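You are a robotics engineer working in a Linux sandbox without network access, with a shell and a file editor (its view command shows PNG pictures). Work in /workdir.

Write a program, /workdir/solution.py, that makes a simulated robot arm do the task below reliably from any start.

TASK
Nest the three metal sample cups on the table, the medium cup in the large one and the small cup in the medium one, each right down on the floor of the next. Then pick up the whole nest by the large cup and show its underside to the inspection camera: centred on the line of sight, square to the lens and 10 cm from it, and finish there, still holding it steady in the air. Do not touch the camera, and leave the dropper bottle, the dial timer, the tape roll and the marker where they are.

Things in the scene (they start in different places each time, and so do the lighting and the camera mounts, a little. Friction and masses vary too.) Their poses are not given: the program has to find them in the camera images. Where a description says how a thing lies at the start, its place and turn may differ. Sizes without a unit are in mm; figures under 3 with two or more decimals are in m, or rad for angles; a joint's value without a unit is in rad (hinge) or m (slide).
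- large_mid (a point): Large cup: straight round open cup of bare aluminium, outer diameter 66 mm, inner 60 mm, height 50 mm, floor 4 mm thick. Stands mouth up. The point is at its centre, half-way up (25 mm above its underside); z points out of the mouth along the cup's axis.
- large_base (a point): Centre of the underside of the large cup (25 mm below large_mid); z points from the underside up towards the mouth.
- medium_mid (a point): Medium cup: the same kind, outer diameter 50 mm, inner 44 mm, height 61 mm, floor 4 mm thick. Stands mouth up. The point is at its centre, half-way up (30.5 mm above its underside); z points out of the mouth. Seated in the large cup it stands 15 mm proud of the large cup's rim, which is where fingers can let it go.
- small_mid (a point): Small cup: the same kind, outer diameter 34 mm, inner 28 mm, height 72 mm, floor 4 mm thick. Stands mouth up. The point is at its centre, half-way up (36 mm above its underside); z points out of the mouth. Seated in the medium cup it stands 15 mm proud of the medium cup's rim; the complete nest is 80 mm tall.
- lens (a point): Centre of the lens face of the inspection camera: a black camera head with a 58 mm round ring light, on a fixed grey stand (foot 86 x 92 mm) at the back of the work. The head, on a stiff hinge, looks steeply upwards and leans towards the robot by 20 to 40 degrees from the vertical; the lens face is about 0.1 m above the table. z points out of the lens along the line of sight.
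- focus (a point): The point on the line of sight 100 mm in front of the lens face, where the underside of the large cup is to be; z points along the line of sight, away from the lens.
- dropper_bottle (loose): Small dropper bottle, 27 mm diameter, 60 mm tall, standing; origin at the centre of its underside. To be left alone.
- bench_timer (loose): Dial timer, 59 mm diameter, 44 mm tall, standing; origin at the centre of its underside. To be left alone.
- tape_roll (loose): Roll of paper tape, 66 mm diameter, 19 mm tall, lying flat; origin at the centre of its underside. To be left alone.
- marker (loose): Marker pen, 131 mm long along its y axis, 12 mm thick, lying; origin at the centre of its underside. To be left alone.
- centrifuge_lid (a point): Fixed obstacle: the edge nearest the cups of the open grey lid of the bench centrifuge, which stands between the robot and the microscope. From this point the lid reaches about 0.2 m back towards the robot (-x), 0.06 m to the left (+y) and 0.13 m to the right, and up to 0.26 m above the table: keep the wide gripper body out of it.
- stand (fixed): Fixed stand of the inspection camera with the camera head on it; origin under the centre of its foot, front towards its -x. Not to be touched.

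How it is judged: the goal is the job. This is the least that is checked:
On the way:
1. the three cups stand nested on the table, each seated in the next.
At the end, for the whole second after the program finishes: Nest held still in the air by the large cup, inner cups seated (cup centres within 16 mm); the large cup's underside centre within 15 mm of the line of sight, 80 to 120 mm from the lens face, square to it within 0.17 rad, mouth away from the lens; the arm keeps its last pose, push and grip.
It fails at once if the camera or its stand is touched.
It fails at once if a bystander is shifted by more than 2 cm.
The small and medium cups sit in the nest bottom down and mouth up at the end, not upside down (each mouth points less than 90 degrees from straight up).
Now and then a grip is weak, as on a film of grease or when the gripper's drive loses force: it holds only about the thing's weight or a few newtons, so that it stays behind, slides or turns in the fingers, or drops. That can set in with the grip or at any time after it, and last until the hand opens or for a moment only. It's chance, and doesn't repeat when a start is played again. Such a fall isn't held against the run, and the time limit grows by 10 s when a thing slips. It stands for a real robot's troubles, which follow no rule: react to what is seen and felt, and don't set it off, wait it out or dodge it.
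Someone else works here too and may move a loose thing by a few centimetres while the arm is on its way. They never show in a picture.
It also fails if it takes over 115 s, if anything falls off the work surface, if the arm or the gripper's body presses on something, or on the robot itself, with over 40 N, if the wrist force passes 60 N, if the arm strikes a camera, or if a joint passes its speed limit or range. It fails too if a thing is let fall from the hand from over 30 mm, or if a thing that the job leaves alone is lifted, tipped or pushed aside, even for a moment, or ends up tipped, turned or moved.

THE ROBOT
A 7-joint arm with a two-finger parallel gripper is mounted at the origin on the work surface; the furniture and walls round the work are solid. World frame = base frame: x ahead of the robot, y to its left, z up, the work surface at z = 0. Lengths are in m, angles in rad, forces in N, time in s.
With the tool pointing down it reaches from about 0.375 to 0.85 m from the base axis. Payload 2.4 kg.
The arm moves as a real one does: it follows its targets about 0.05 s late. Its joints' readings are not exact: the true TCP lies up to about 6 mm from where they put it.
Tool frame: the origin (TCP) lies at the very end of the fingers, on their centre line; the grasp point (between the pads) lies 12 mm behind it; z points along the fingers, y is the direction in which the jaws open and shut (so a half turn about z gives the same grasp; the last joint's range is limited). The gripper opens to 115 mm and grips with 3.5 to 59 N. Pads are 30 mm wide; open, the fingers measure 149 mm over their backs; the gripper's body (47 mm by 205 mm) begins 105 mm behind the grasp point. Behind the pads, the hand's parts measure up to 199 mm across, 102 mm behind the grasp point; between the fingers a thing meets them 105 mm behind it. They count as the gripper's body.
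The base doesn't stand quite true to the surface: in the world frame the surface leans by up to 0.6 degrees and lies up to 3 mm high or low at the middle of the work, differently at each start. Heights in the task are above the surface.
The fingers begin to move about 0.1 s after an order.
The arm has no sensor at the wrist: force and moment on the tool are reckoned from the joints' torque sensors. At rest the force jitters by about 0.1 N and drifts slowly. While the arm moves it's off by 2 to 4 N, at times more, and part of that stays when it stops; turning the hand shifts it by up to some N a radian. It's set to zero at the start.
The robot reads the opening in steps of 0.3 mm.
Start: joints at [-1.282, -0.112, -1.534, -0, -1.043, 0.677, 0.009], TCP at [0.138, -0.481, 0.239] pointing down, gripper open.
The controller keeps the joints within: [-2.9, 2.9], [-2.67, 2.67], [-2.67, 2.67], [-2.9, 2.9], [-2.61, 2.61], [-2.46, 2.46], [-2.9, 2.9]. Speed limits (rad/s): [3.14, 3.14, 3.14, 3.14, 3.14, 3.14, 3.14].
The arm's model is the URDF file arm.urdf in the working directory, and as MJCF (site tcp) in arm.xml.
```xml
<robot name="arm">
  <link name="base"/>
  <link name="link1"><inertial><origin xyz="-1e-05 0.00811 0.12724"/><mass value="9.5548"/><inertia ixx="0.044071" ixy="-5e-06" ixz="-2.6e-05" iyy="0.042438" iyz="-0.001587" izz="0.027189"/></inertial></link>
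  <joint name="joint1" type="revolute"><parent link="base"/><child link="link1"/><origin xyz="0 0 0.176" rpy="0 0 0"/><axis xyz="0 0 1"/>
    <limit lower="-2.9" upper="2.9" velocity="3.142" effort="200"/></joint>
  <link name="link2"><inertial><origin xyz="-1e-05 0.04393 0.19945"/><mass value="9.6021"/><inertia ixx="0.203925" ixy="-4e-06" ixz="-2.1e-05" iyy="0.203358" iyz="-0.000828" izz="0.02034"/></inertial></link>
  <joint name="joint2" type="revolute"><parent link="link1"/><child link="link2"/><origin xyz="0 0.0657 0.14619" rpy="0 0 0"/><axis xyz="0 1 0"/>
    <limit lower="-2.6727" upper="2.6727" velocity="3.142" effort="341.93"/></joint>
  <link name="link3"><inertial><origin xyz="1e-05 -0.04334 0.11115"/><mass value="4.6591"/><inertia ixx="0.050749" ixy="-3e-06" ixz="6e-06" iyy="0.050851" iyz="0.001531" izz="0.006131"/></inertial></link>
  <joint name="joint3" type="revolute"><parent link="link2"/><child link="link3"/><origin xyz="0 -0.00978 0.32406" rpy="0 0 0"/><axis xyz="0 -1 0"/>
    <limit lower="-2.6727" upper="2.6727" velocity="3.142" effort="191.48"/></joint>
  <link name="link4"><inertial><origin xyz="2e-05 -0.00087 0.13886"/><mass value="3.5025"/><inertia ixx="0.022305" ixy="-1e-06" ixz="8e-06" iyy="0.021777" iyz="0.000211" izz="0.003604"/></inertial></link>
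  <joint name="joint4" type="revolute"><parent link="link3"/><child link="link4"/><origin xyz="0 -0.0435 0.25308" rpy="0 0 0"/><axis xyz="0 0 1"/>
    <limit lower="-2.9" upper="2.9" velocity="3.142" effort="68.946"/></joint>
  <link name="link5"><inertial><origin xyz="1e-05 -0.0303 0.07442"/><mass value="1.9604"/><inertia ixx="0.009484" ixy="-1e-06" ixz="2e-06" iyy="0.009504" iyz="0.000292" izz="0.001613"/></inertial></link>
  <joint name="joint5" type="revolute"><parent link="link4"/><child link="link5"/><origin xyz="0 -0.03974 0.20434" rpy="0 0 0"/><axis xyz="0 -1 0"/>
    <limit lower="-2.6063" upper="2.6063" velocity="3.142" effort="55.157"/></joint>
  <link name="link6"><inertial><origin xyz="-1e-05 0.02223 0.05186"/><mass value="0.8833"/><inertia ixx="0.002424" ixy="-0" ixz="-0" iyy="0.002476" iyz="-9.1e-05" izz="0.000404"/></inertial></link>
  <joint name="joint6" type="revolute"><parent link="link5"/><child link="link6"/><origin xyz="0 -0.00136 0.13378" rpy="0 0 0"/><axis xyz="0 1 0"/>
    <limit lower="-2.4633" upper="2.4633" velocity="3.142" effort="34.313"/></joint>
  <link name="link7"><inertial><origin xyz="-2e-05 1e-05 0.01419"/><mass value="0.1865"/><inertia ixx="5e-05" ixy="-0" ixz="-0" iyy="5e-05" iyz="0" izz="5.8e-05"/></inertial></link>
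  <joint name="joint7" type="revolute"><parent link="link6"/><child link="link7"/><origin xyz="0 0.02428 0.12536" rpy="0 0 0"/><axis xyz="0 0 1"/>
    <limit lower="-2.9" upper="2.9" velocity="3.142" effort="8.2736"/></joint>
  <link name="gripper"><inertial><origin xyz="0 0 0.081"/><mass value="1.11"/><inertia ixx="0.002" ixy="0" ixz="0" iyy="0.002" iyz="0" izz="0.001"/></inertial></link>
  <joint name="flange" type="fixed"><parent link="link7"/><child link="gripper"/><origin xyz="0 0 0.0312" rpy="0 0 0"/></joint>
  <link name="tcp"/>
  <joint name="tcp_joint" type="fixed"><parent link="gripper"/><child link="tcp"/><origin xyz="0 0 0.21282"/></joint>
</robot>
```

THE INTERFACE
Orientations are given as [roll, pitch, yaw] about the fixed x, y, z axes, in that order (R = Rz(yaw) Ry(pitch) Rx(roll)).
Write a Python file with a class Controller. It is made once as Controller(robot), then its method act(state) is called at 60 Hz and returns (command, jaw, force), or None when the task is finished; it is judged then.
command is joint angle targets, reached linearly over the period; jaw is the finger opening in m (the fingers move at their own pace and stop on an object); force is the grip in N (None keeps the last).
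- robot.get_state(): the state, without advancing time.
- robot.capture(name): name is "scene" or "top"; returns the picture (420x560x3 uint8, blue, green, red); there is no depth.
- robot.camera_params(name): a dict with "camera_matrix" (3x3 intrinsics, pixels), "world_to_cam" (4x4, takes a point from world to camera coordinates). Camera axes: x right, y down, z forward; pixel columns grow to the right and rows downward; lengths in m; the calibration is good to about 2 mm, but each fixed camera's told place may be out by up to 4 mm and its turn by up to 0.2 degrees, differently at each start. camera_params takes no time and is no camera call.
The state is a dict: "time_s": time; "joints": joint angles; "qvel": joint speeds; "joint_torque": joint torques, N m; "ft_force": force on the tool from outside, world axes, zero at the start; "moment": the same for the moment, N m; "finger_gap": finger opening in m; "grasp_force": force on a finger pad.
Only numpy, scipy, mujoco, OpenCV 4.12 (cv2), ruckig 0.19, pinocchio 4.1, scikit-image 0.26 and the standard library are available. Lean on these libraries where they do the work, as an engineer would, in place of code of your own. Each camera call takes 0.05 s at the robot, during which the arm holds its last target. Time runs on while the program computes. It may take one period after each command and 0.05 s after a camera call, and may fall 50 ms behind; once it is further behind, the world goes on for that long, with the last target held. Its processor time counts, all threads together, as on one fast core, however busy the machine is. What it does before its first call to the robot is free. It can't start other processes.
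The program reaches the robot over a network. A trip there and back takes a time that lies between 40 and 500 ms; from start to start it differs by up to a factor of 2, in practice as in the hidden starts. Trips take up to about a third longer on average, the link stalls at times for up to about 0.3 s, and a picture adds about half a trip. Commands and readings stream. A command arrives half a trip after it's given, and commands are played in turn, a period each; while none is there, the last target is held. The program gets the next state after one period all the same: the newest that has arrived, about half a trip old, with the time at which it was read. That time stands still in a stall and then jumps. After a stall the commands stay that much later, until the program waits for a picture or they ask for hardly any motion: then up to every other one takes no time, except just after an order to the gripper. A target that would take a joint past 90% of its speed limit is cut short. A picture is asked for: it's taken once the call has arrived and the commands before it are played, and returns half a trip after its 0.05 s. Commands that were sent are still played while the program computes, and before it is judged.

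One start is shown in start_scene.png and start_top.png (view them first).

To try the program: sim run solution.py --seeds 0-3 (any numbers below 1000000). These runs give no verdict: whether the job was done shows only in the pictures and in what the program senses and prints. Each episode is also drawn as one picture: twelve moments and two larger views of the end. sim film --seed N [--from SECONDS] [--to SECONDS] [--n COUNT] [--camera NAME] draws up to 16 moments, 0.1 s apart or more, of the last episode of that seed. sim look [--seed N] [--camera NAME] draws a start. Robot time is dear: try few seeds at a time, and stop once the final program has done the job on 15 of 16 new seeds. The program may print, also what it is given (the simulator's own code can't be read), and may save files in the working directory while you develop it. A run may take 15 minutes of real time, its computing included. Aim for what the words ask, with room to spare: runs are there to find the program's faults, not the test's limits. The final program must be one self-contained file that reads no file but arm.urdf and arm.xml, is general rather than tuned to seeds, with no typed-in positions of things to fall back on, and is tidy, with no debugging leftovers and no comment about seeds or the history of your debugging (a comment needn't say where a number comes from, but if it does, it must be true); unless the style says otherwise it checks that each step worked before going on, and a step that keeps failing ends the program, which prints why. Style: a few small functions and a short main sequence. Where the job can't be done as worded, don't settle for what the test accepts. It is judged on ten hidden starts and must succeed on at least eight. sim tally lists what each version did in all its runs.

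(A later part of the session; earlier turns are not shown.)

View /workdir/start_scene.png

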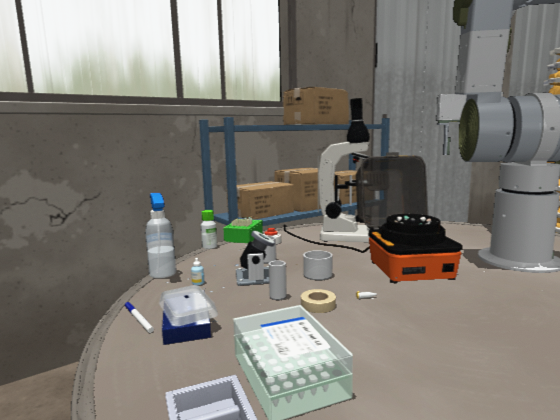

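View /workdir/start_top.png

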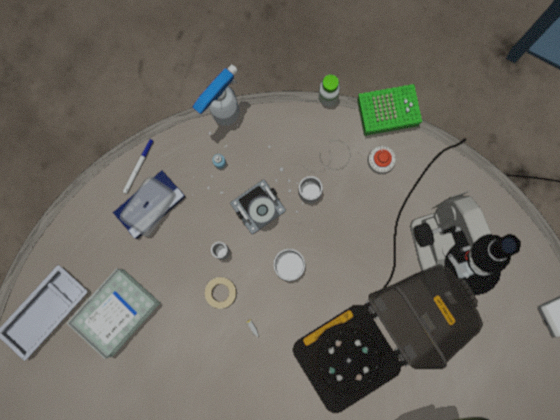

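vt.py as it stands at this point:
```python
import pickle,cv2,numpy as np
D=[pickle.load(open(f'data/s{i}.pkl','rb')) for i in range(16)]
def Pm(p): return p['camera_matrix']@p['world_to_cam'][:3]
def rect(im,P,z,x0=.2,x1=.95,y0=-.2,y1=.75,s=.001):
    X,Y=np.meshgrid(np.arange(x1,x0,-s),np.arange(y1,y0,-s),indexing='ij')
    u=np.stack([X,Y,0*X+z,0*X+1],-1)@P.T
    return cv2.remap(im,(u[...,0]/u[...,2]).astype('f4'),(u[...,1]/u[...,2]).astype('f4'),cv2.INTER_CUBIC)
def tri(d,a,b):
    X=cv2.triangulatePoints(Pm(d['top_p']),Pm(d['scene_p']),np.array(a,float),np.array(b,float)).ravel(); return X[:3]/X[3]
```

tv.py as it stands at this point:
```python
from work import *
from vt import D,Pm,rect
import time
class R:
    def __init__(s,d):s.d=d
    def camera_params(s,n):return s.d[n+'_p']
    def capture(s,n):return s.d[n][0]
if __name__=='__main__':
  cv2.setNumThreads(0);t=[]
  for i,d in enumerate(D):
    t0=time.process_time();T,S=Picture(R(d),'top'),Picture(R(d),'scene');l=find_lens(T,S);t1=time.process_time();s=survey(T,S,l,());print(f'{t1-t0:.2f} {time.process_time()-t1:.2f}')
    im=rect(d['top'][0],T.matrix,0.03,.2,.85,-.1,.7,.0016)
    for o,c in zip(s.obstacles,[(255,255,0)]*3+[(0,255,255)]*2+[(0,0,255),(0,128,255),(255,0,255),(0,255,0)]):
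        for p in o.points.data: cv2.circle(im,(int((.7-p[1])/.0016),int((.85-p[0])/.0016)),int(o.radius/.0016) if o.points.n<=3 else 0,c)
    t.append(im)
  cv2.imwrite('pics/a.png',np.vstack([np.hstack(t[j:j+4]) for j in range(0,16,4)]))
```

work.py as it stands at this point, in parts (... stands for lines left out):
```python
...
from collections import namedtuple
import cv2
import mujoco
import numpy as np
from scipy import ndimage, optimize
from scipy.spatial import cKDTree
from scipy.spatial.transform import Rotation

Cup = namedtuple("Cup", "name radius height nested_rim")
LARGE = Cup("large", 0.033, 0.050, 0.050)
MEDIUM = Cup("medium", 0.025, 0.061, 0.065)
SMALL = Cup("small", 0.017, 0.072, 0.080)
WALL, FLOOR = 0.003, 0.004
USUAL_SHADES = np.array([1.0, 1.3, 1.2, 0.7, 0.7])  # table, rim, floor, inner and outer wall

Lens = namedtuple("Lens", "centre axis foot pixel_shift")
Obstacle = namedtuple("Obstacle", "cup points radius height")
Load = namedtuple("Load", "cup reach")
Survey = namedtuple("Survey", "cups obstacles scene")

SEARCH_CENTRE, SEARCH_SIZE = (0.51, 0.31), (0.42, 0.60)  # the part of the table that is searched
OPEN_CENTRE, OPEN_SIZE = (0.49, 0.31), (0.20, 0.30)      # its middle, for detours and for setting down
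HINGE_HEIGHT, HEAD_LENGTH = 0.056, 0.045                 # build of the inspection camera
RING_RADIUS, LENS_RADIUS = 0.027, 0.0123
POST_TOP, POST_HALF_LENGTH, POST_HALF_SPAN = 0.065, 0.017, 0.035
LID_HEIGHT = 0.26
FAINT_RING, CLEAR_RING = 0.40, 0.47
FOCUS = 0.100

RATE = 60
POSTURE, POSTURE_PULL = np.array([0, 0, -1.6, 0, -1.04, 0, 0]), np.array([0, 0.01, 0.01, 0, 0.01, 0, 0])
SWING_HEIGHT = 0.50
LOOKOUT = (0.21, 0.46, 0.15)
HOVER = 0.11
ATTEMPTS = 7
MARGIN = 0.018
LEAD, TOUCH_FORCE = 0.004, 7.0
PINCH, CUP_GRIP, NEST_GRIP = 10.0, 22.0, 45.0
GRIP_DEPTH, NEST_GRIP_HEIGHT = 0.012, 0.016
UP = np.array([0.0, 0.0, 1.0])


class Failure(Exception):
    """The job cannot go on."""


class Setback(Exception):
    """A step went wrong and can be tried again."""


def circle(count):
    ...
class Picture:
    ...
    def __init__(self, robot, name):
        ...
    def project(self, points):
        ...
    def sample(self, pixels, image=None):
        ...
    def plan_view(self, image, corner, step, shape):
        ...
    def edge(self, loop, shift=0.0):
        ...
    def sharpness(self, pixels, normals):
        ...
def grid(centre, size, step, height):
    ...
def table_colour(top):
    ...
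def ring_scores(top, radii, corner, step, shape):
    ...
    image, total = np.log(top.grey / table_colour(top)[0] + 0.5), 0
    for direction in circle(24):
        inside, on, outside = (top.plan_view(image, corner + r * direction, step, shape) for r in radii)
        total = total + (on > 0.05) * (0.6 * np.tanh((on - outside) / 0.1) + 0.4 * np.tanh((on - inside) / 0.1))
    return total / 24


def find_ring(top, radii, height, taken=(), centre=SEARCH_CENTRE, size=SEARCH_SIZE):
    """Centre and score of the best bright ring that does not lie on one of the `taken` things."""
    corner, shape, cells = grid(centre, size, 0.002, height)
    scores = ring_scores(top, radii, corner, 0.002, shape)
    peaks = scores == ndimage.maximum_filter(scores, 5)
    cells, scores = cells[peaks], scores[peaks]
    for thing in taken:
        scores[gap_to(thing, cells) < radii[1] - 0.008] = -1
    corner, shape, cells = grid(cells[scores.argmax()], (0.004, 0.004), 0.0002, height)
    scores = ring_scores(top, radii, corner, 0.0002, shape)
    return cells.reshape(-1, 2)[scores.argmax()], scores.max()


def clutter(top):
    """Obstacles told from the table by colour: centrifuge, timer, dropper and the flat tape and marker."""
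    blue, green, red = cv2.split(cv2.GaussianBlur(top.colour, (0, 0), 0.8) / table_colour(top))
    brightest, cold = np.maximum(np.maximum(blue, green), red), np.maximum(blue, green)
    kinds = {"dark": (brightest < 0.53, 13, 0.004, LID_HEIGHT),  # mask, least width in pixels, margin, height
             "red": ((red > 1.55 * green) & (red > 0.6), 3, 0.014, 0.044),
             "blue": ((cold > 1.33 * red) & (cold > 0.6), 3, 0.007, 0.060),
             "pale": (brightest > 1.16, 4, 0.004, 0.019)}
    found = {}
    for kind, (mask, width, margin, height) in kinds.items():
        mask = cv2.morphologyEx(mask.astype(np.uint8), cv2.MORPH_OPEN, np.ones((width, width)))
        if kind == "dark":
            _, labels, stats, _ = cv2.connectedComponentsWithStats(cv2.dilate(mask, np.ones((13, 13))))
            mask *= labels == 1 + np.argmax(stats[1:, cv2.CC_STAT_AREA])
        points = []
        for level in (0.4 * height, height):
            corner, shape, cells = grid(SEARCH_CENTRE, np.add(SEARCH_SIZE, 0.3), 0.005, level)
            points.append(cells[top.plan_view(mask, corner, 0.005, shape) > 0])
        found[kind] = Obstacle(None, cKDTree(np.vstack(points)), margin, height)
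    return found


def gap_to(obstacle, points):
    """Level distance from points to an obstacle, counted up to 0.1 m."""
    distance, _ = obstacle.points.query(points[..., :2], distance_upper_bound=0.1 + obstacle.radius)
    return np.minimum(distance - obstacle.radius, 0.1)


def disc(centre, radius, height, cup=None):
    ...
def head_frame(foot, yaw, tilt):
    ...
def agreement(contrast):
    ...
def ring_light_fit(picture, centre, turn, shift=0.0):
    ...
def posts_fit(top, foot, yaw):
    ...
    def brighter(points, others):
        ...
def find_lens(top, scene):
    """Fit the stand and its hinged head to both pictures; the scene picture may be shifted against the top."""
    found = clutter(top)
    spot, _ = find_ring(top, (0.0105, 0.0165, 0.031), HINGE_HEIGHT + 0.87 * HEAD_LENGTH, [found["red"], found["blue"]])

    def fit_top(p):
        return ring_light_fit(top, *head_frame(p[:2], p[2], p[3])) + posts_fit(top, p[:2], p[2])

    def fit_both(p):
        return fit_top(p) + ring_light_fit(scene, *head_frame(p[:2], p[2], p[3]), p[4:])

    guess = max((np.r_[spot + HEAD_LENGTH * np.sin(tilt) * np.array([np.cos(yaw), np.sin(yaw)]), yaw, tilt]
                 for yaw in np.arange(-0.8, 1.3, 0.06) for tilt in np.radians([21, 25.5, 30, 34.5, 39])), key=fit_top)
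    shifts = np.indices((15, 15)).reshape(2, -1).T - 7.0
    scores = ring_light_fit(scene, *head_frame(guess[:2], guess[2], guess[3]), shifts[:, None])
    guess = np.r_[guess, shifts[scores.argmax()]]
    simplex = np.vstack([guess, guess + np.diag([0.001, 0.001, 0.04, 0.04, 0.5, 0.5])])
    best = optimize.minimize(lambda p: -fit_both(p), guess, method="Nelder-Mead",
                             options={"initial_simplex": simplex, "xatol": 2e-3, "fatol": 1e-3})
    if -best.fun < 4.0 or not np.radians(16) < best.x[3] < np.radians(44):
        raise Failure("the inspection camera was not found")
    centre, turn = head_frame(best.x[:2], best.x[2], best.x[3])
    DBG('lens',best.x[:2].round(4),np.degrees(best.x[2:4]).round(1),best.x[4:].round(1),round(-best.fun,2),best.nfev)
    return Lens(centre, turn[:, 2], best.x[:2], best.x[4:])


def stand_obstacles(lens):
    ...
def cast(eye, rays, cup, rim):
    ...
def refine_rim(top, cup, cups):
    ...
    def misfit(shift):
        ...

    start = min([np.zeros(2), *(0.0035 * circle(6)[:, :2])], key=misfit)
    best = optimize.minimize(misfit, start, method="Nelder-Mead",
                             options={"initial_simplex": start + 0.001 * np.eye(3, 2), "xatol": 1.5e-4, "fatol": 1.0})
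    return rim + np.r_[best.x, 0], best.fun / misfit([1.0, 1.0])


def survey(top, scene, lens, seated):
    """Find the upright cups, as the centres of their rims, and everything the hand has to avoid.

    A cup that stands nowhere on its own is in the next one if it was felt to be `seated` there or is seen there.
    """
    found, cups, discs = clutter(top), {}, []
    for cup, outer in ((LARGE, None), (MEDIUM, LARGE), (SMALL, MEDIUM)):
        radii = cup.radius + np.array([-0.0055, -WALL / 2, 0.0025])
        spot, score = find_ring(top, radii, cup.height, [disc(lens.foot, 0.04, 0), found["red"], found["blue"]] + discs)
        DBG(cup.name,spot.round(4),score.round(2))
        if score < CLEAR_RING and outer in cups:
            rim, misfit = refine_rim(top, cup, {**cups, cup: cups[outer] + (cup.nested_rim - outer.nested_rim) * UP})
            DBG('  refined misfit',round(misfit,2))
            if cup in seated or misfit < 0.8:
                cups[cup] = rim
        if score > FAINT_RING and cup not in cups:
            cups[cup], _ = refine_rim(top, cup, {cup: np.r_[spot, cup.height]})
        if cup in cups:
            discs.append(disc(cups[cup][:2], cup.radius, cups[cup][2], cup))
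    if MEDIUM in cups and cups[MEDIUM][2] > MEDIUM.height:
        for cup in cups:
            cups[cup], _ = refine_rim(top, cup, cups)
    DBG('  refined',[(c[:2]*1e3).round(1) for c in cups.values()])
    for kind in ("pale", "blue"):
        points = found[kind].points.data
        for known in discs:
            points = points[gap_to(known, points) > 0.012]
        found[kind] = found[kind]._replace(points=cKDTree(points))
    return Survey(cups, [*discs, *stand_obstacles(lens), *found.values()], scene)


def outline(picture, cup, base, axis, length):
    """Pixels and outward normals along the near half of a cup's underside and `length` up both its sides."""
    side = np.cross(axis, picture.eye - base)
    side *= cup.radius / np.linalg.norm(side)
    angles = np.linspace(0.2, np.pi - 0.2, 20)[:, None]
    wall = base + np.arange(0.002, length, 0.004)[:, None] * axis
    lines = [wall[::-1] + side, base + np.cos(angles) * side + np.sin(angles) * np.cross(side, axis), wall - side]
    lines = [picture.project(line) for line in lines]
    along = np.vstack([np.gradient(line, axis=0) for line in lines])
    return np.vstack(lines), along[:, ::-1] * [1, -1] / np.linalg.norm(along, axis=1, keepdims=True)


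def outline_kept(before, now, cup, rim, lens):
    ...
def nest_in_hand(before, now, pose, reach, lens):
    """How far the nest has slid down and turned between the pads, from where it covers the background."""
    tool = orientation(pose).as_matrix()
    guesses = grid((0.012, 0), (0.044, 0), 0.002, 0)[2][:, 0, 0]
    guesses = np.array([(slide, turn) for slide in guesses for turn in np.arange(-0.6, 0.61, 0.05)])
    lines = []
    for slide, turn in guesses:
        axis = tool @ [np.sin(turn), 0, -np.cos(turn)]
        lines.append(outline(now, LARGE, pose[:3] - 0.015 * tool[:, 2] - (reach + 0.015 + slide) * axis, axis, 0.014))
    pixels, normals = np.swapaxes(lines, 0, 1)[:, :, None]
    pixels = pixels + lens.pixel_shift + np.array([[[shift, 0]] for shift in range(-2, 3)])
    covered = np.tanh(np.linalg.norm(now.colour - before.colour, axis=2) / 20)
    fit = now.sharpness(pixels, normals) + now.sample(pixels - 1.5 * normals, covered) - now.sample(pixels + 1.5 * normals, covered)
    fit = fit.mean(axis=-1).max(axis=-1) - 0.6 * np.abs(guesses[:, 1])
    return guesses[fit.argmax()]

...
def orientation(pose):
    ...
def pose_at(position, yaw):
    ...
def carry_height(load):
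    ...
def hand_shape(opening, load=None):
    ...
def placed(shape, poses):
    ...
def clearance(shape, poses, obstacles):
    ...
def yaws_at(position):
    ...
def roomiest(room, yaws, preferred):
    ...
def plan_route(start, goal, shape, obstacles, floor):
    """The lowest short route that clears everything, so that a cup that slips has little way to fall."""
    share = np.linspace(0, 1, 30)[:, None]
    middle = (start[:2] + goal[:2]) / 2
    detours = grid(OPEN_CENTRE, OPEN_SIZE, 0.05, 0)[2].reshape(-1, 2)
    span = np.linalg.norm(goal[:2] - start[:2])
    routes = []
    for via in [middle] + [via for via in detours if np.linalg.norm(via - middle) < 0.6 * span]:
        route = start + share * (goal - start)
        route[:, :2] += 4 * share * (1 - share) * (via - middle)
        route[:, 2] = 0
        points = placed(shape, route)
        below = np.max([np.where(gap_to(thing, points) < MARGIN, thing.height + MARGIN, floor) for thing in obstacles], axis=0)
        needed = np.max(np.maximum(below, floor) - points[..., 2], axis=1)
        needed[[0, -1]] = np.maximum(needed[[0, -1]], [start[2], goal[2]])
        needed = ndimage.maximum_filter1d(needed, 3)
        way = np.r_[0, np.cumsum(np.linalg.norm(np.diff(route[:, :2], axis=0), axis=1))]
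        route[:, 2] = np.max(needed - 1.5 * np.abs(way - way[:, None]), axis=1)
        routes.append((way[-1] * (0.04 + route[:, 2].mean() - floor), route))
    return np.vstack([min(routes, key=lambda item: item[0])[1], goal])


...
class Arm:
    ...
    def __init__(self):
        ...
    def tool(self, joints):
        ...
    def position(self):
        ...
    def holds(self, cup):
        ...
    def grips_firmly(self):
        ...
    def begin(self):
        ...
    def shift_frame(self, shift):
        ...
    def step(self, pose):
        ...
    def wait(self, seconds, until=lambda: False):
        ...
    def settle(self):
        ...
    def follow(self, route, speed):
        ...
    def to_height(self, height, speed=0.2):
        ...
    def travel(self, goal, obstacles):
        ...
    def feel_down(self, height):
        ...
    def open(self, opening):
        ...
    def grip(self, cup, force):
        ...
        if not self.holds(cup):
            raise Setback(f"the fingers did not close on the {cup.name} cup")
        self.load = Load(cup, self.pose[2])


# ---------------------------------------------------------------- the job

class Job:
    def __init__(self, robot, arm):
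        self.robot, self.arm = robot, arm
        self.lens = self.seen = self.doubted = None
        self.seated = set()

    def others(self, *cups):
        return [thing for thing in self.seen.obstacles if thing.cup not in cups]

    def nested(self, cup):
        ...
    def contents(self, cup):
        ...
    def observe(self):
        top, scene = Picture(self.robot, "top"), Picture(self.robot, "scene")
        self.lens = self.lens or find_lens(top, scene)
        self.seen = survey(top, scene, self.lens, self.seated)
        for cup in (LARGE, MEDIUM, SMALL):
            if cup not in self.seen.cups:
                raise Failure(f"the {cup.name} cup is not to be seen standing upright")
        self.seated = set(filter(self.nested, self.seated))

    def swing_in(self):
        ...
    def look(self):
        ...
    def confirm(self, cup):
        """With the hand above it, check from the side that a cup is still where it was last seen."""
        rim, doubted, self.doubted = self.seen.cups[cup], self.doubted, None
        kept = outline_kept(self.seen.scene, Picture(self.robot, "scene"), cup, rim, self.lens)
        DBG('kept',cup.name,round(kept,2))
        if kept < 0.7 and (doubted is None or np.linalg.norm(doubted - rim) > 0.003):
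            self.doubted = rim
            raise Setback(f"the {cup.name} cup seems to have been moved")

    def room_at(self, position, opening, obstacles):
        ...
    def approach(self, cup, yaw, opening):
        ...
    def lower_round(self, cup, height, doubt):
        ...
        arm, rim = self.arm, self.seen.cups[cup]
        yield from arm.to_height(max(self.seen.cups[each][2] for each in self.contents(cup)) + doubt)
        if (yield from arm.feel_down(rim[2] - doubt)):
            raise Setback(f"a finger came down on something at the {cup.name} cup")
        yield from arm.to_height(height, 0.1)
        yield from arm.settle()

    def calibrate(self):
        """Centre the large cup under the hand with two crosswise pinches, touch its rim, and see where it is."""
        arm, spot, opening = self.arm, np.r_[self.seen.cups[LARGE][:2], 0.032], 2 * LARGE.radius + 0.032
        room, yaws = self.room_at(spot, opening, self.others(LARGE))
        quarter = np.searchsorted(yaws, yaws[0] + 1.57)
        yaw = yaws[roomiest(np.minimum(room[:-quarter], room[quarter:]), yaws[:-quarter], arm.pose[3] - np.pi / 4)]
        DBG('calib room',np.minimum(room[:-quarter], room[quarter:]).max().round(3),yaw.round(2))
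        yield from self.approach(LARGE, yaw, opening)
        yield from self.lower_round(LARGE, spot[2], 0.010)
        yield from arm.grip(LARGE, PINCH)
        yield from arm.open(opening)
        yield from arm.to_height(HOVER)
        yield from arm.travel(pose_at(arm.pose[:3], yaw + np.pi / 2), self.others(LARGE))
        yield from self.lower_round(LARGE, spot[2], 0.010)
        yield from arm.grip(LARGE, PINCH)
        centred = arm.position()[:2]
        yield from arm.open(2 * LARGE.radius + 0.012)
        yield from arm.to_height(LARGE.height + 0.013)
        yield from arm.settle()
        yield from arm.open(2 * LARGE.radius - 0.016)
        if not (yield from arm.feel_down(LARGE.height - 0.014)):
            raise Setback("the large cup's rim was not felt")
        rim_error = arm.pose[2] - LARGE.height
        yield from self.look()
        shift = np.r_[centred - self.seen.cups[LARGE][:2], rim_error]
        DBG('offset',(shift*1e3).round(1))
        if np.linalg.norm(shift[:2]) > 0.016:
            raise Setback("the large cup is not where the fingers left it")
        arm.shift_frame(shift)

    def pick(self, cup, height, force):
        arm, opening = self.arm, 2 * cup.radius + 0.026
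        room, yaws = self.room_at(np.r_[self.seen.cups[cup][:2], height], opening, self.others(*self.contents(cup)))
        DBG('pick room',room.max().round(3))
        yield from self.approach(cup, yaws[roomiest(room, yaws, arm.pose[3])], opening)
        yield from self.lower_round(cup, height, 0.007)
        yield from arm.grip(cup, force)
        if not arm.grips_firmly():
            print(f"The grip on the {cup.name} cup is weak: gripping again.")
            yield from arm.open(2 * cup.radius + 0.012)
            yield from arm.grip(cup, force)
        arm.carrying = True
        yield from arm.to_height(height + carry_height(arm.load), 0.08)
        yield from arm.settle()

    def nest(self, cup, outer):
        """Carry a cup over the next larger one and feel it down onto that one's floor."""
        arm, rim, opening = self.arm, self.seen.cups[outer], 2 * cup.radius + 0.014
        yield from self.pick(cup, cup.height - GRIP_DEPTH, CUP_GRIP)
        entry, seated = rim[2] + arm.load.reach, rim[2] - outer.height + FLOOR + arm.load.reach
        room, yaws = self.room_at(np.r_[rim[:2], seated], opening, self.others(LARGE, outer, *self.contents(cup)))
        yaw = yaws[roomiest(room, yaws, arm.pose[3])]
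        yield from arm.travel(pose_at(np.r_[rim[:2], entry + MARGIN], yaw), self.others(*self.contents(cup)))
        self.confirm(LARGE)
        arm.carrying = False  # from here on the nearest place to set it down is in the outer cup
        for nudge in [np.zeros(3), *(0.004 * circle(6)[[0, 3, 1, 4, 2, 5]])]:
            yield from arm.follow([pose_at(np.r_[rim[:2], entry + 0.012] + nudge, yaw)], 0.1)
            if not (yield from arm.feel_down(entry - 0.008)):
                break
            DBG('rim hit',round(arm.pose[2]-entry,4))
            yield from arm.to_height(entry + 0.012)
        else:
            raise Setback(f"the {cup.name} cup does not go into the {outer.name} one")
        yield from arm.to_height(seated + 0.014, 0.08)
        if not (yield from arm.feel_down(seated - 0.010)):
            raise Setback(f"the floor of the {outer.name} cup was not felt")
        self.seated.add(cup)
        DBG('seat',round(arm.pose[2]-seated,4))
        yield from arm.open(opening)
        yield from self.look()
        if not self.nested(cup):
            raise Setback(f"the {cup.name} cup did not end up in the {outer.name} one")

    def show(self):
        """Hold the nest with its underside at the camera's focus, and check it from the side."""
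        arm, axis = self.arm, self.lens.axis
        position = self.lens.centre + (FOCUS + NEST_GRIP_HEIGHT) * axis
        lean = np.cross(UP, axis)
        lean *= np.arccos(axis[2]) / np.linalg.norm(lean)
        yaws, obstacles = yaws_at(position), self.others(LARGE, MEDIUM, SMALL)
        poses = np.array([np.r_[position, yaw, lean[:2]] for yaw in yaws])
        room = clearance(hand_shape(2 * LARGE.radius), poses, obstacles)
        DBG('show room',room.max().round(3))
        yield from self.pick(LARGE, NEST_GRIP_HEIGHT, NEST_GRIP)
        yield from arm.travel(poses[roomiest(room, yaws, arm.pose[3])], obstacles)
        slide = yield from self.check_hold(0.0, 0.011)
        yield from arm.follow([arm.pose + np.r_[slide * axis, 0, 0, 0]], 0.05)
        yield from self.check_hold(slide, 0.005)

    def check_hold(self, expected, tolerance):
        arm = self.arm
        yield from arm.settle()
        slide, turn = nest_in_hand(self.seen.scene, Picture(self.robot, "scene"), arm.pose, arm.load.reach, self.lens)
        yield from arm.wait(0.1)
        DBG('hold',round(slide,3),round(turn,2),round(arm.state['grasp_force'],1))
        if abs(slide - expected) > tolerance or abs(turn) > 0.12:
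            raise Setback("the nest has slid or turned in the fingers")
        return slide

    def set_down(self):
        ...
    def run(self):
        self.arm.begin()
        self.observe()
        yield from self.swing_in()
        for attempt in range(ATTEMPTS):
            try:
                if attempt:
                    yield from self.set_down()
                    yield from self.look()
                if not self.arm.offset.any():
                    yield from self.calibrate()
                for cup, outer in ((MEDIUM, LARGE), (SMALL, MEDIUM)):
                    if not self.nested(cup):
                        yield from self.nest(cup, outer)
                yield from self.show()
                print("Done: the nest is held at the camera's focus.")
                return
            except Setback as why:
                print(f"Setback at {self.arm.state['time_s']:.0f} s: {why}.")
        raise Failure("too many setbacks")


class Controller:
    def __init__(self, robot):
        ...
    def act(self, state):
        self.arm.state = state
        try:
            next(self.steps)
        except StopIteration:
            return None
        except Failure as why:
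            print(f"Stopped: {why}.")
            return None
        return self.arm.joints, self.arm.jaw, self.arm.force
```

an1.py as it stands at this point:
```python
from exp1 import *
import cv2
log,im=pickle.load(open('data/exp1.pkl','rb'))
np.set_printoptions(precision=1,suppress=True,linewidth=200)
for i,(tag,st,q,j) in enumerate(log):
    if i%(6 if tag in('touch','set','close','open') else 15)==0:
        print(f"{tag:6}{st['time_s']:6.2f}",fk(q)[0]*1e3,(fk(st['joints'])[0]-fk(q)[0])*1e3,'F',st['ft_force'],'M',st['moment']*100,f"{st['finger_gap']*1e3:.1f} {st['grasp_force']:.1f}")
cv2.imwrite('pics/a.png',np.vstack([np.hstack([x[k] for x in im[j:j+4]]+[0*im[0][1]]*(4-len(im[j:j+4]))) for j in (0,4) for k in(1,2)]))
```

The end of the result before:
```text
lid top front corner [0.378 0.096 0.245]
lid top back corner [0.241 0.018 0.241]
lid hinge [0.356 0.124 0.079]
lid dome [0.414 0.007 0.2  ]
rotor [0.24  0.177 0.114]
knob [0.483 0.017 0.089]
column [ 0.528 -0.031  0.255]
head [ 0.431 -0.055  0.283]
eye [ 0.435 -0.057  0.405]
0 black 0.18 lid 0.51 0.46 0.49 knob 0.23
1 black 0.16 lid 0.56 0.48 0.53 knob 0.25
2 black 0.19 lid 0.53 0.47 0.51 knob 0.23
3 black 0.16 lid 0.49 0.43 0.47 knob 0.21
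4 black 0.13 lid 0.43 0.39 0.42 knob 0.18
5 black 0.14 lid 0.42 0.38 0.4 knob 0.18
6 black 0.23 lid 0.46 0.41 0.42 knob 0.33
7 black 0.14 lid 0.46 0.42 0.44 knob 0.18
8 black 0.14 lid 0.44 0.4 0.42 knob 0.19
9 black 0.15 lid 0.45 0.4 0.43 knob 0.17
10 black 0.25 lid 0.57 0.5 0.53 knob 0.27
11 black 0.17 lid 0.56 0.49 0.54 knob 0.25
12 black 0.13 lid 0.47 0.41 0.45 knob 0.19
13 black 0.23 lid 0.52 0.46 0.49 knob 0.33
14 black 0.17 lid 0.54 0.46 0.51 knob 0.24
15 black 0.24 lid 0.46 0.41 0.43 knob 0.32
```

```bash
cd /workdir; python3 - <<'E'
s=open('/workdir/work.py').read()
def rep(a,b):
    global s
    assert s.count(a)==1,a
    s=s.replace(a,b)
a=s.index('def clutter'); b=s.index('def gap_to')
s=s[:a]+'''def cleaned(mask, width):
    return cv2.morphologyEx(mask.astype(np.uint8), cv2.MORPH_OPEN, np.ones((width, width)))


def footprint(top, mask, levels):
    """The places (x, y) that a mask of the top picture covers if what it shows lies at one of the given heights."""
    grids = [grid(SEARCH_CENTRE, np.add(SEARCH_SIZE, 0.3), 0.005, level) for level in levels]
    return np.vstack([cells[top.plan_view(mask, corner, 0.005, shape) > 0] for corner, shape, cells in grids])


def tints(top):
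    """Blue, green and red of each pixel relative to the table's."""
    return cv2.GaussianBlur(top.colour, (0, 0), 0.8) / table_colour(top)


def find_equipment(top):
    """The centrifuge, found by its black top, with its grey lid to the right and the microscope beyond that."""
    brightest = tints(top).max(axis=2)
    count, labels, stats, _ = cv2.connectedComponentsWithStats(cleaned(brightest < 0.35, 5))
    if count < 2:
        raise Failure("the centrifuge was not found")
    body = footprint(top, cleaned(labels == 1 + stats[1:, cv2.CC_STAT_AREA].argmax(), 1), [0.1])
    grey = cleaned(brightest < 0.66, 9)

    def beside(points, nearest, farthest):
        offsets = points - body.mean(axis=0)
        return cKDTree(points[np.all((offsets > nearest) & (offsets < farthest), axis=1)])

    return [Obstacle(None, cKDTree(body), 0.008, 0.125),
            Obstacle(None, beside(footprint(top, grey, [0.1, 0.22]), (-0.1, -0.24), (0.17, -0.055)), 0.004, 0.26),
            Obstacle(None, beside(footprint(top, grey, [0.0]), (0.14, -0.35), (0.28, -0.225)), 0.035, 0.42)]


def find_bystanders(top):
    """Loose things by colour: the timer's red dial, the blue dropper, and the flat, pale tape and marker."""
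    blue, green, red = cv2.split(tints(top))
    cold = np.maximum(blue, green)
    kinds = [(cleaned((red > 1.55 * green) & (red > 0.6), 3), 0.014, 0.044),
             (cleaned((cold > 1.33 * red) & (cold > 0.6), 3), 0.007, 0.060),
             (cleaned(np.maximum(cold, red) > 1.16, 4), 0.004, 0.019)]
    return [Obstacle(None, cKDTree(footprint(top, mask, [0.4 * height, height])), margin, height)
            for mask, margin, height in kinds]


'''+s[b:]
rep('LID_HEIGHT = 0.26\n','')
rep('''    found = clutter(top)
    spot, _ = find_ring(top, (0.0105, 0.0165, 0.031), HINGE_HEIGHT + 0.87 * HEAD_LENGTH, [found["red"], found["blue"]])''','''    spot, _ = find_ring(top, (0.0105, 0.0165, 0.031), HINGE_HEIGHT + 0.87 * HEAD_LENGTH, find_bystanders(top)[:2])''')
a=s.index('def survey'); b=s.index('def outline(')
s=s[:a]+'''def find_cups(top, taken, seated):
    """The rim centre of each upright cup.

    A cup that stands nowhere on its own is in the next one if it was felt to be `seated` there or is seen there.
    """
    cups = {}
    for cup, outer in ((LARGE, None), *NESTING):
        radii = cup.radius + np.array([-0.0055, -WALL / 2, 0.0025])
        spot, score = find_ring(top, radii, cup.height, taken + cup_obstacles(cups))
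        DBG(cup.name,spot.round(4),score.round(2))
        if score < CLEAR_RING and outer in cups:
            rim, misfit = refine_rim(top, cup, {**cups, cup: cups[outer] + (cup.nested_rim - outer.nested_rim) * UP})
            DBG('  refined misfit',round(misfit,2))
            if cup in seated or misfit < 0.8:
                cups[cup] = rim
                for each in cups:
                    cups[each], _ = refine_rim(top, each, cups)
        if cup not in cups and score > FAINT_RING:
            cups[cup], _ = refine_rim(top, cup, {cup: np.r_[spot, cup.height]})
        if cup not in cups:
            raise Failure(f"the {cup.name} cup is not to be seen standing upright")
    DBG('  refined',[(c[:2]*1e3).round(1) for c in cups.values()])
    return cups


def cup_obstacles(cups):
    return [disc(rim[:2], cup.radius, rim[2], cup) for cup, rim in cups.items()]


def without_cups(obstacle, cups):
    points = obstacle.points.data
    for known in cup_obstacles(cups):
        points = points[gap_to(known, points) > 0.012]
    return obstacle._replace(points=cKDTree(points))


'''+s[b:]
rep('''        self.lens = self.lens or find_lens(top, scene)
        self.seen = survey(top, scene, self.lens, self.seated)
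        for cup in (LARGE, MEDIUM, SMALL):
            if cup not in self.seen.cups:
                raise Failure(f"the {cup.name} cup is not to be seen standing upright")
''','''        if self.lens is None:
            self.lens = find_lens(top, scene)
            self.fixtures = find_equipment(top) + stand_obstacles(self.lens)
        red, blue, pale = find_bystanders(top)
        cups = find_cups(top, [disc(self.lens.foot, 0.04, 0), red, blue], self.seated)
        loose = [red, without_cups(blue, cups), without_cups(pale, cups), *cup_obstacles(cups)]
        self.seen = Survey(cups, self.fixtures + loose, scene)
''')
rep('self.lens = self.seen = self.doubted = None','self.lens = self.fixtures = self.seen = self.doubted = None')
rep('in ((MEDIUM, LARGE), (SMALL, MEDIUM)):\n                    if','in NESTING:\n                    if')
rep('''def find_ring(top, radii, height, taken=(), centre=SEARCH_CENTRE, size=SEARCH_SIZE):''','def find_ring(top, radii, height, taken):')
rep('grid(centre, size, 0.002, height)','grid(SEARCH_CENTRE, SEARCH_SIZE, 0.002, height)')
rep('''    corner, shape, cells = grid(cells[scores.argmax()], (0.004, 0.004), 0.0002, height)
    scores = ring_scores(top, radii, corner, 0.0002, shape)''','''    corner, shape, cells = grid(cells[scores.argmax()], (0.004, 0.004), 0.0004, height)
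    scores = ring_scores(top, radii, corner, 0.0004, shape)''')
a=s.index('Cup = namedtuple'); b=s.index('class Failure')
s=s[:a]+'''Cup = namedtuple("Cup", "name radius height nested_rim")
Lens = namedtuple("Lens", "centre axis foot pixel_shift")    # pixel_shift: scene picture against top picture
Obstacle = namedtuple("Obstacle", "cup points radius height")  # upright cylinders round a set of points
Load = namedtuple("Load", "cup reach")                       # reach: from the fingertips to the cup's underside
Survey = namedtuple("Survey", "cups obstacles scene")

LARGE = Cup("large", 0.033, 0.050, 0.050)
MEDIUM = Cup("medium", 0.025, 0.061, 0.065)
SMALL = Cup("small", 0.017, 0.072, 0.080)
NESTING = ((MEDIUM, LARGE), (SMALL, MEDIUM))
WALL, FLOOR = 0.003, 0.004

FOCUS = 0.100                                            # build of the inspection camera
HINGE_HEIGHT, HEAD_LENGTH = 0.056, 0.045
RING_RADIUS, LENS_RADIUS = 0.027, 0.0123
POST_TOP, POST_HALF_LENGTH, POST_HALF_SPAN = 0.065, 0.017, 0.035

SEARCH_CENTRE, SEARCH_SIZE = (0.51, 0.31), (0.42, 0.60)  # the part of the table that is searched
OPEN_CENTRE, OPEN_SIZE = (0.49, 0.31), (0.20, 0.30)      # its middle, for detours and for setting down
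FAINT_RING, CLEAR_RING = 0.40, 0.47                      # ring scores of a possible and of a certain cup
USUAL_SHADES = np.array([1.0, 1.3, 1.2, 0.7, 0.7])       # table, rim, floor, inner and outer wall

RATE = 60
POSTURE = np.array([0, 0, -1.6, 0, -1.04, 0, 0])
POSTURE_PULL = np.array([0, 0.01, 0.01, 0, 0.01, 0, 0])
LOOKOUT = (0.21, 0.46, 0.15)                             # here the arm hides the work from neither camera
SWING_HEIGHT, HOVER = 0.50, 0.11                         # fingertips above the microscope, and above the cups
MARGIN = 0.018                                           # kept from obstacles on the way
LEAD, TOUCH_FORCE = 0.004, 7.0
PINCH, CUP_GRIP, NEST_GRIP = 10.0, 22.0, 45.0
GRIP_DEPTH = 0.012                                       # fingertips below an inner cup's rim
NEST_GRIP_HEIGHT = 0.016                                 # fingertips above the large cup's underside
ATTEMPTS = 7
UP = np.array([0.0, 0.0, 1.0])


'''+s[b:]
rep('''    def beside(points, nearest, farthest):''','''    def beside(points, least, most):''')
rep('(offsets > nearest) & (offsets < farthest)','(offsets > least) & (offsets < most)')
rep('''cleaned(labels == 1 + stats[1:, cv2.CC_STAT_AREA].argmax(), 1)''','''np.uint8(labels == 1 + stats[1:, cv2.CC_STAT_AREA].argmax())''')
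rep('''    guesses = grid((0.012, 0), (0.044, 0), 0.002, 0)[2][:, 0, 0]
    guesses = np.array([(slide, turn) for slide in guesses for turn in np.arange(-0.6, 0.61, 0.05)])
''','''    guesses = np.array([(slide, turn) for slide in np.arange(-0.01, 0.035, 0.002) for turn in np.arange(-0.6, 0.61, 0.05)])
''')
rep('''    fit = now.sharpness(pixels, normals) + now.sample(pixels - 1.5 * normals, covered) - now.sample(pixels + 1.5 * normals, covered)
''','''    inside, outside = (now.sample(pixels + side * 1.5 * normals, covered) for side in (-1, 1))
    fit = now.sharpness(pixels, normals) + inside - outside
''')
rep('''        below = np.max([np.where(gap_to(thing, points) < MARGIN, thing.height + MARGIN, floor) for thing in obstacles], axis=0)
        needed = np.max(np.maximum(below, floor) - points[..., 2], axis=1)
''','''        below = np.max([(gap_to(thing, points) < MARGIN) * (thing.height + MARGIN) for thing in obstacles], axis=0)
        needed = np.max(np.maximum(below, floor) - points[..., 2], axis=1)
''')
# split the long steps
a=s.index('    def calibrate('); b=s.index('    def pick(')
s=s[:a]+'''    def centre_large_cup(self):
        """Pinch the large cup twice, crosswise, which leaves it right under the hand."""
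        arm, spot, opening = self.arm, np.r_[self.seen.cups[LARGE][:2], 0.032], 2 * LARGE.radius + 0.032
        room, yaws = self.room_at(spot, opening, self.others(LARGE))
        quarter = np.searchsorted(yaws, yaws[0] + 1.57)
        yaw = yaws[roomiest(np.minimum(room[:-quarter], room[quarter:]), yaws[:-quarter], arm.pose[3] - np.pi / 4)]
        DBG('calib room',np.minimum(room[:-quarter], room[quarter:]).max().round(3),yaw.round(2))
        yield from self.approach(LARGE, yaw, opening)
        yield from self.lower_round(LARGE, spot[2], 0.010)
        yield from arm.grip(LARGE, PINCH)
        yield from arm.open(opening)
        yield from arm.to_height(HOVER)
        yield from arm.travel(pose_at(arm.pose[:3], yaw + np.pi / 2), self.others(LARGE))
        yield from self.lower_round(LARGE, spot[2], 0.010)
        yield from arm.grip(LARGE, PINCH)
        centre = arm.position()[:2]
        yield from arm.open(2 * LARGE.radius + 0.012)
        return centre

    def calibrate(self):
        """Measure the arm against the top camera: centre the large cup, touch its rim, and see where it is."""
        arm = self.arm
        centre = yield from self.centre_large_cup()
        yield from arm.to_height(LARGE.height + 0.013)
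        yield from arm.settle()
        yield from arm.open(2 * LARGE.radius - 0.016)
        if not (yield from arm.feel_down(LARGE.height - 0.014)):
            raise Setback("the large cup's rim was not felt")
        felt = np.r_[centre, arm.pose[2]]
        yield from self.look()
        shift = felt - self.seen.cups[LARGE]
        DBG('offset',(shift*1e3).round(1))
        if np.linalg.norm(shift[:2]) > 0.017:
            raise Setback("the large cup is not where the fingers left it")
        arm.shift_frame(shift)

'''+s[b:]
a=s.index('        arm.carrying = False  # from'); b=s.index('        yield from arm.to_height(seated + 0.014')
s=s[:a]+'''        arm.carrying = False  # from here on the nearest place to set it down is in the outer cup
        yield from self.enter(pose_at(np.r_[rim[:2], entry], yaw))
'''+s[b:]
rep('    def nest(self','''    def enter(self, level):
        """Feel the held cup past the rim that it is level with at this pose, trying round about if it catches."""
        for nudge in [np.zeros(3), *(0.004 * circle(6)[[0, 3, 1, 4, 2, 5]])]:
            yield from self.arm.follow([pose_at(level[:3] + nudge + 0.012 * UP, level[3])], 0.1)
            if not (yield from self.arm.feel_down(level[2] - 0.008)):
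                return
            print(f"The {self.arm.load.cup.name} cup caught on the rim.")
            yield from self.arm.to_height(level[2] + 0.012)
        raise Setback(f"the {self.arm.load.cup.name} cup does not go in")

    def nest(self''')
rep('''    def pick(self, cup, height, force):
''','''    def pick(self, cup, height, force):
        """Grip a cup with the fingertips at the given height, and lift it clear of the table."""
''')
rep('''    def check_hold(self, expected, tolerance):
''','''    def check_hold(self, expected, tolerance):
        """How much nearer the lens the nest is seen than it would be if it sat in the hand as it was gripped."""
''')
rep('''        yield from self.check_hold(slide, 0.005)
''','''        left = (yield from self.check_hold(slide, 0.005)) - slide
        print(f"Done: the nest's underside is seen {1000 * (FOCUS - left):.0f} mm from the lens.")
''')
rep('''                print("Done: the nest is held at the camera's focus.")
''','')
rep('''            except Setback as why:
                print(f"Setback at {self.arm.state['time_s']:.0f} s: {why}.")
        raise Failure("too many setbacks")''','''            except Setback as why:
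                print(f"Setback at {self.arm.state['time_s']:.0f} s: {why}.")
        yield from self.set_down()
        raise Failure(f"still no success after {ATTEMPTS} attempts")''')
rep('''        except Failure as why:''','''        except (Failure, Setback) as why:''')
rep('class Job:\n','class Job:\n    """The steps of the task, and what has been seen and felt so far."""\n\n')
rep('''        """With the hand above it, check from the side that a cup is still where it was last seen."""''','''        """With the hand above it, check from the side that a cup is still where it was last seen.

        A doubt that the top camera has just shown to be groundless is not raised again.
        """''')
open('/workdir/work.py','w').write(s)
E
cat > mk.sh <<'E'
python3 - <<'P'
import re
s=open('/workdir/work.py').read()
s=re.sub(r'^ *DBG[(=].*\n','',s,flags=re.M); s=re.sub(r'\n{4,}','\n\n\n',s)
open('/workdir/solution.py','w').write(s)
P
E
bash mk.sh; grep -n -i 'dbg\|seed' solution.py; awk 'length>120{print FILENAME":"NR": "length}' solution.py; wc -l solution.py
cat > tv2.py <<'E'
import work; from work import *
from vt import D,rect
from tv import R
work.DBG=lambda *a:0
t=[]
for d in D:
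    j=Job(R(d),None);j.observe();T=Picture(R(d),'top');print(j.fixtures[0].points.data.mean(0).round(3),[o.points.n for o in j.fixtures[:3]],[(o.points.mins.round(2),o.points.maxes.round(2)) for o in j.fixtures[1:3]])
    im=rect(d['top'][0],T.matrix,0.03,.15,.8,-.15,.65,.0016)
    for o,c in zip(j.seen.obstacles,[(255,128,0),(0,0,255),(0,255,255)]+[(0,255,255)]*2+[(0,128,255),(255,0,255),(0,255,0)]+[(255,255,0)]*3):
        for p in o.points.data: cv2.circle(im,(int((.65-p[1])/.0016),int((.8-p[0])/.0016)),int(o.radius/.0016) if o.points.n<=3 else 1,c)
    t.append(im)
cv2.imwrite('pics/a.png',np.vstack([np.hstack(t[j:j+4]) for j in range(0,16,4)]))
E
python3 tv2.py | sed 's/array//g'
```

View /workdir/pics/a.png

```text
solution.py:355: 123
790 solution.py
[0.239 0.175] [891, 2726, 240] [(([ 0.15, -0.06]), ([0.4 , 0.12])), (([ 0.38, -0.14]), ([ 0.49, -0.05]))]
[0.236 0.18 ] [895, 2222, 251] [(([ 0.15, -0.06]), ([0.4 , 0.12])), (([ 0.38, -0.14]), ([ 0.52, -0.05]))]
[0.239 0.176] [879, 2283, 264] [(([ 0.15, -0.06]), ([0.4 , 0.12])), (([ 0.38, -0.14]), ([ 0.5 , -0.05]))]
[0.236 0.17 ] [894, 2917, 259] [(([ 0.15, -0.06]), ([0.4 , 0.12])), (([ 0.38, -0.14]), ([ 0.52, -0.05]))]
[0.234 0.177] [900, 2398, 302] [(([ 0.15, -0.06]), ([0.4 , 0.12])), (([ 0.38, -0.14]), ([ 0.51, -0.05]))]
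[0.236 0.176] [906, 3014, 313] [(([ 0.15, -0.06]), ([0.4 , 0.12])), (([ 0.38, -0.14]), ([ 0.52, -0.05]))]
[0.238 0.172] [895, 2260, 320] [(([ 0.19, -0.06]), ([0.4 , 0.12])), (([ 0.38, -0.14]), ([ 0.52, -0.05]))]
[0.239 0.174] [909, 2809, 280] [(([ 0.15, -0.06]), ([0.4 , 0.12])), (([ 0.38, -0.14]), ([ 0.52, -0.05]))]
[0.236 0.175] [908, 2504, 286] [(([ 0.15, -0.06]), ([0.4 , 0.12])), (([ 0.38, -0.14]), ([ 0.52, -0.05]))]
[0.242 0.177] [916, 2270, 334] [(([ 0.15, -0.06]), ([0.41, 0.12])), (([ 0.38, -0.14]), ([ 0.52, -0.05]))]
[0.236 0.175] [857, 2987, 251] [(([ 0.15, -0.06]), ([0.4 , 0.12])), (([ 0.38, -0.14]), ([ 0.49, -0.05]))]
[0.233 0.175] [876, 2187, 224] [(([ 0.18, -0.06]), ([0.4 , 0.12])), (([ 0.38, -0.14]), ([ 0.49, -0.05]))]
[0.236 0.179] [905, 2523, 312] [(([ 0.15, -0.06]), ([0.4 , 0.12])), (([ 0.38, -0.14]), ([ 0.52, -0.05]))]
[0.238 0.174] [889, 2965, 248] [(([ 0.15, -0.06]), ([0.4 , 0.12])), (([ 0.38, -0.14]), ([ 0.49, -0.05]))]
[0.235 0.178] [902, 2997, 261] [(([ 0.15, -0.06]), ([0.4 , 0.12])), (([ 0.38, -0.14]), ([ 0.52, -0.05]))]
[0.236 0.175] [873, 2440, 329] [(([ 0.15, -0.06]), ([0.4 , 0.12])), (([ 0.38, -0.14]), ([ 0.52, -0.05]))]
```

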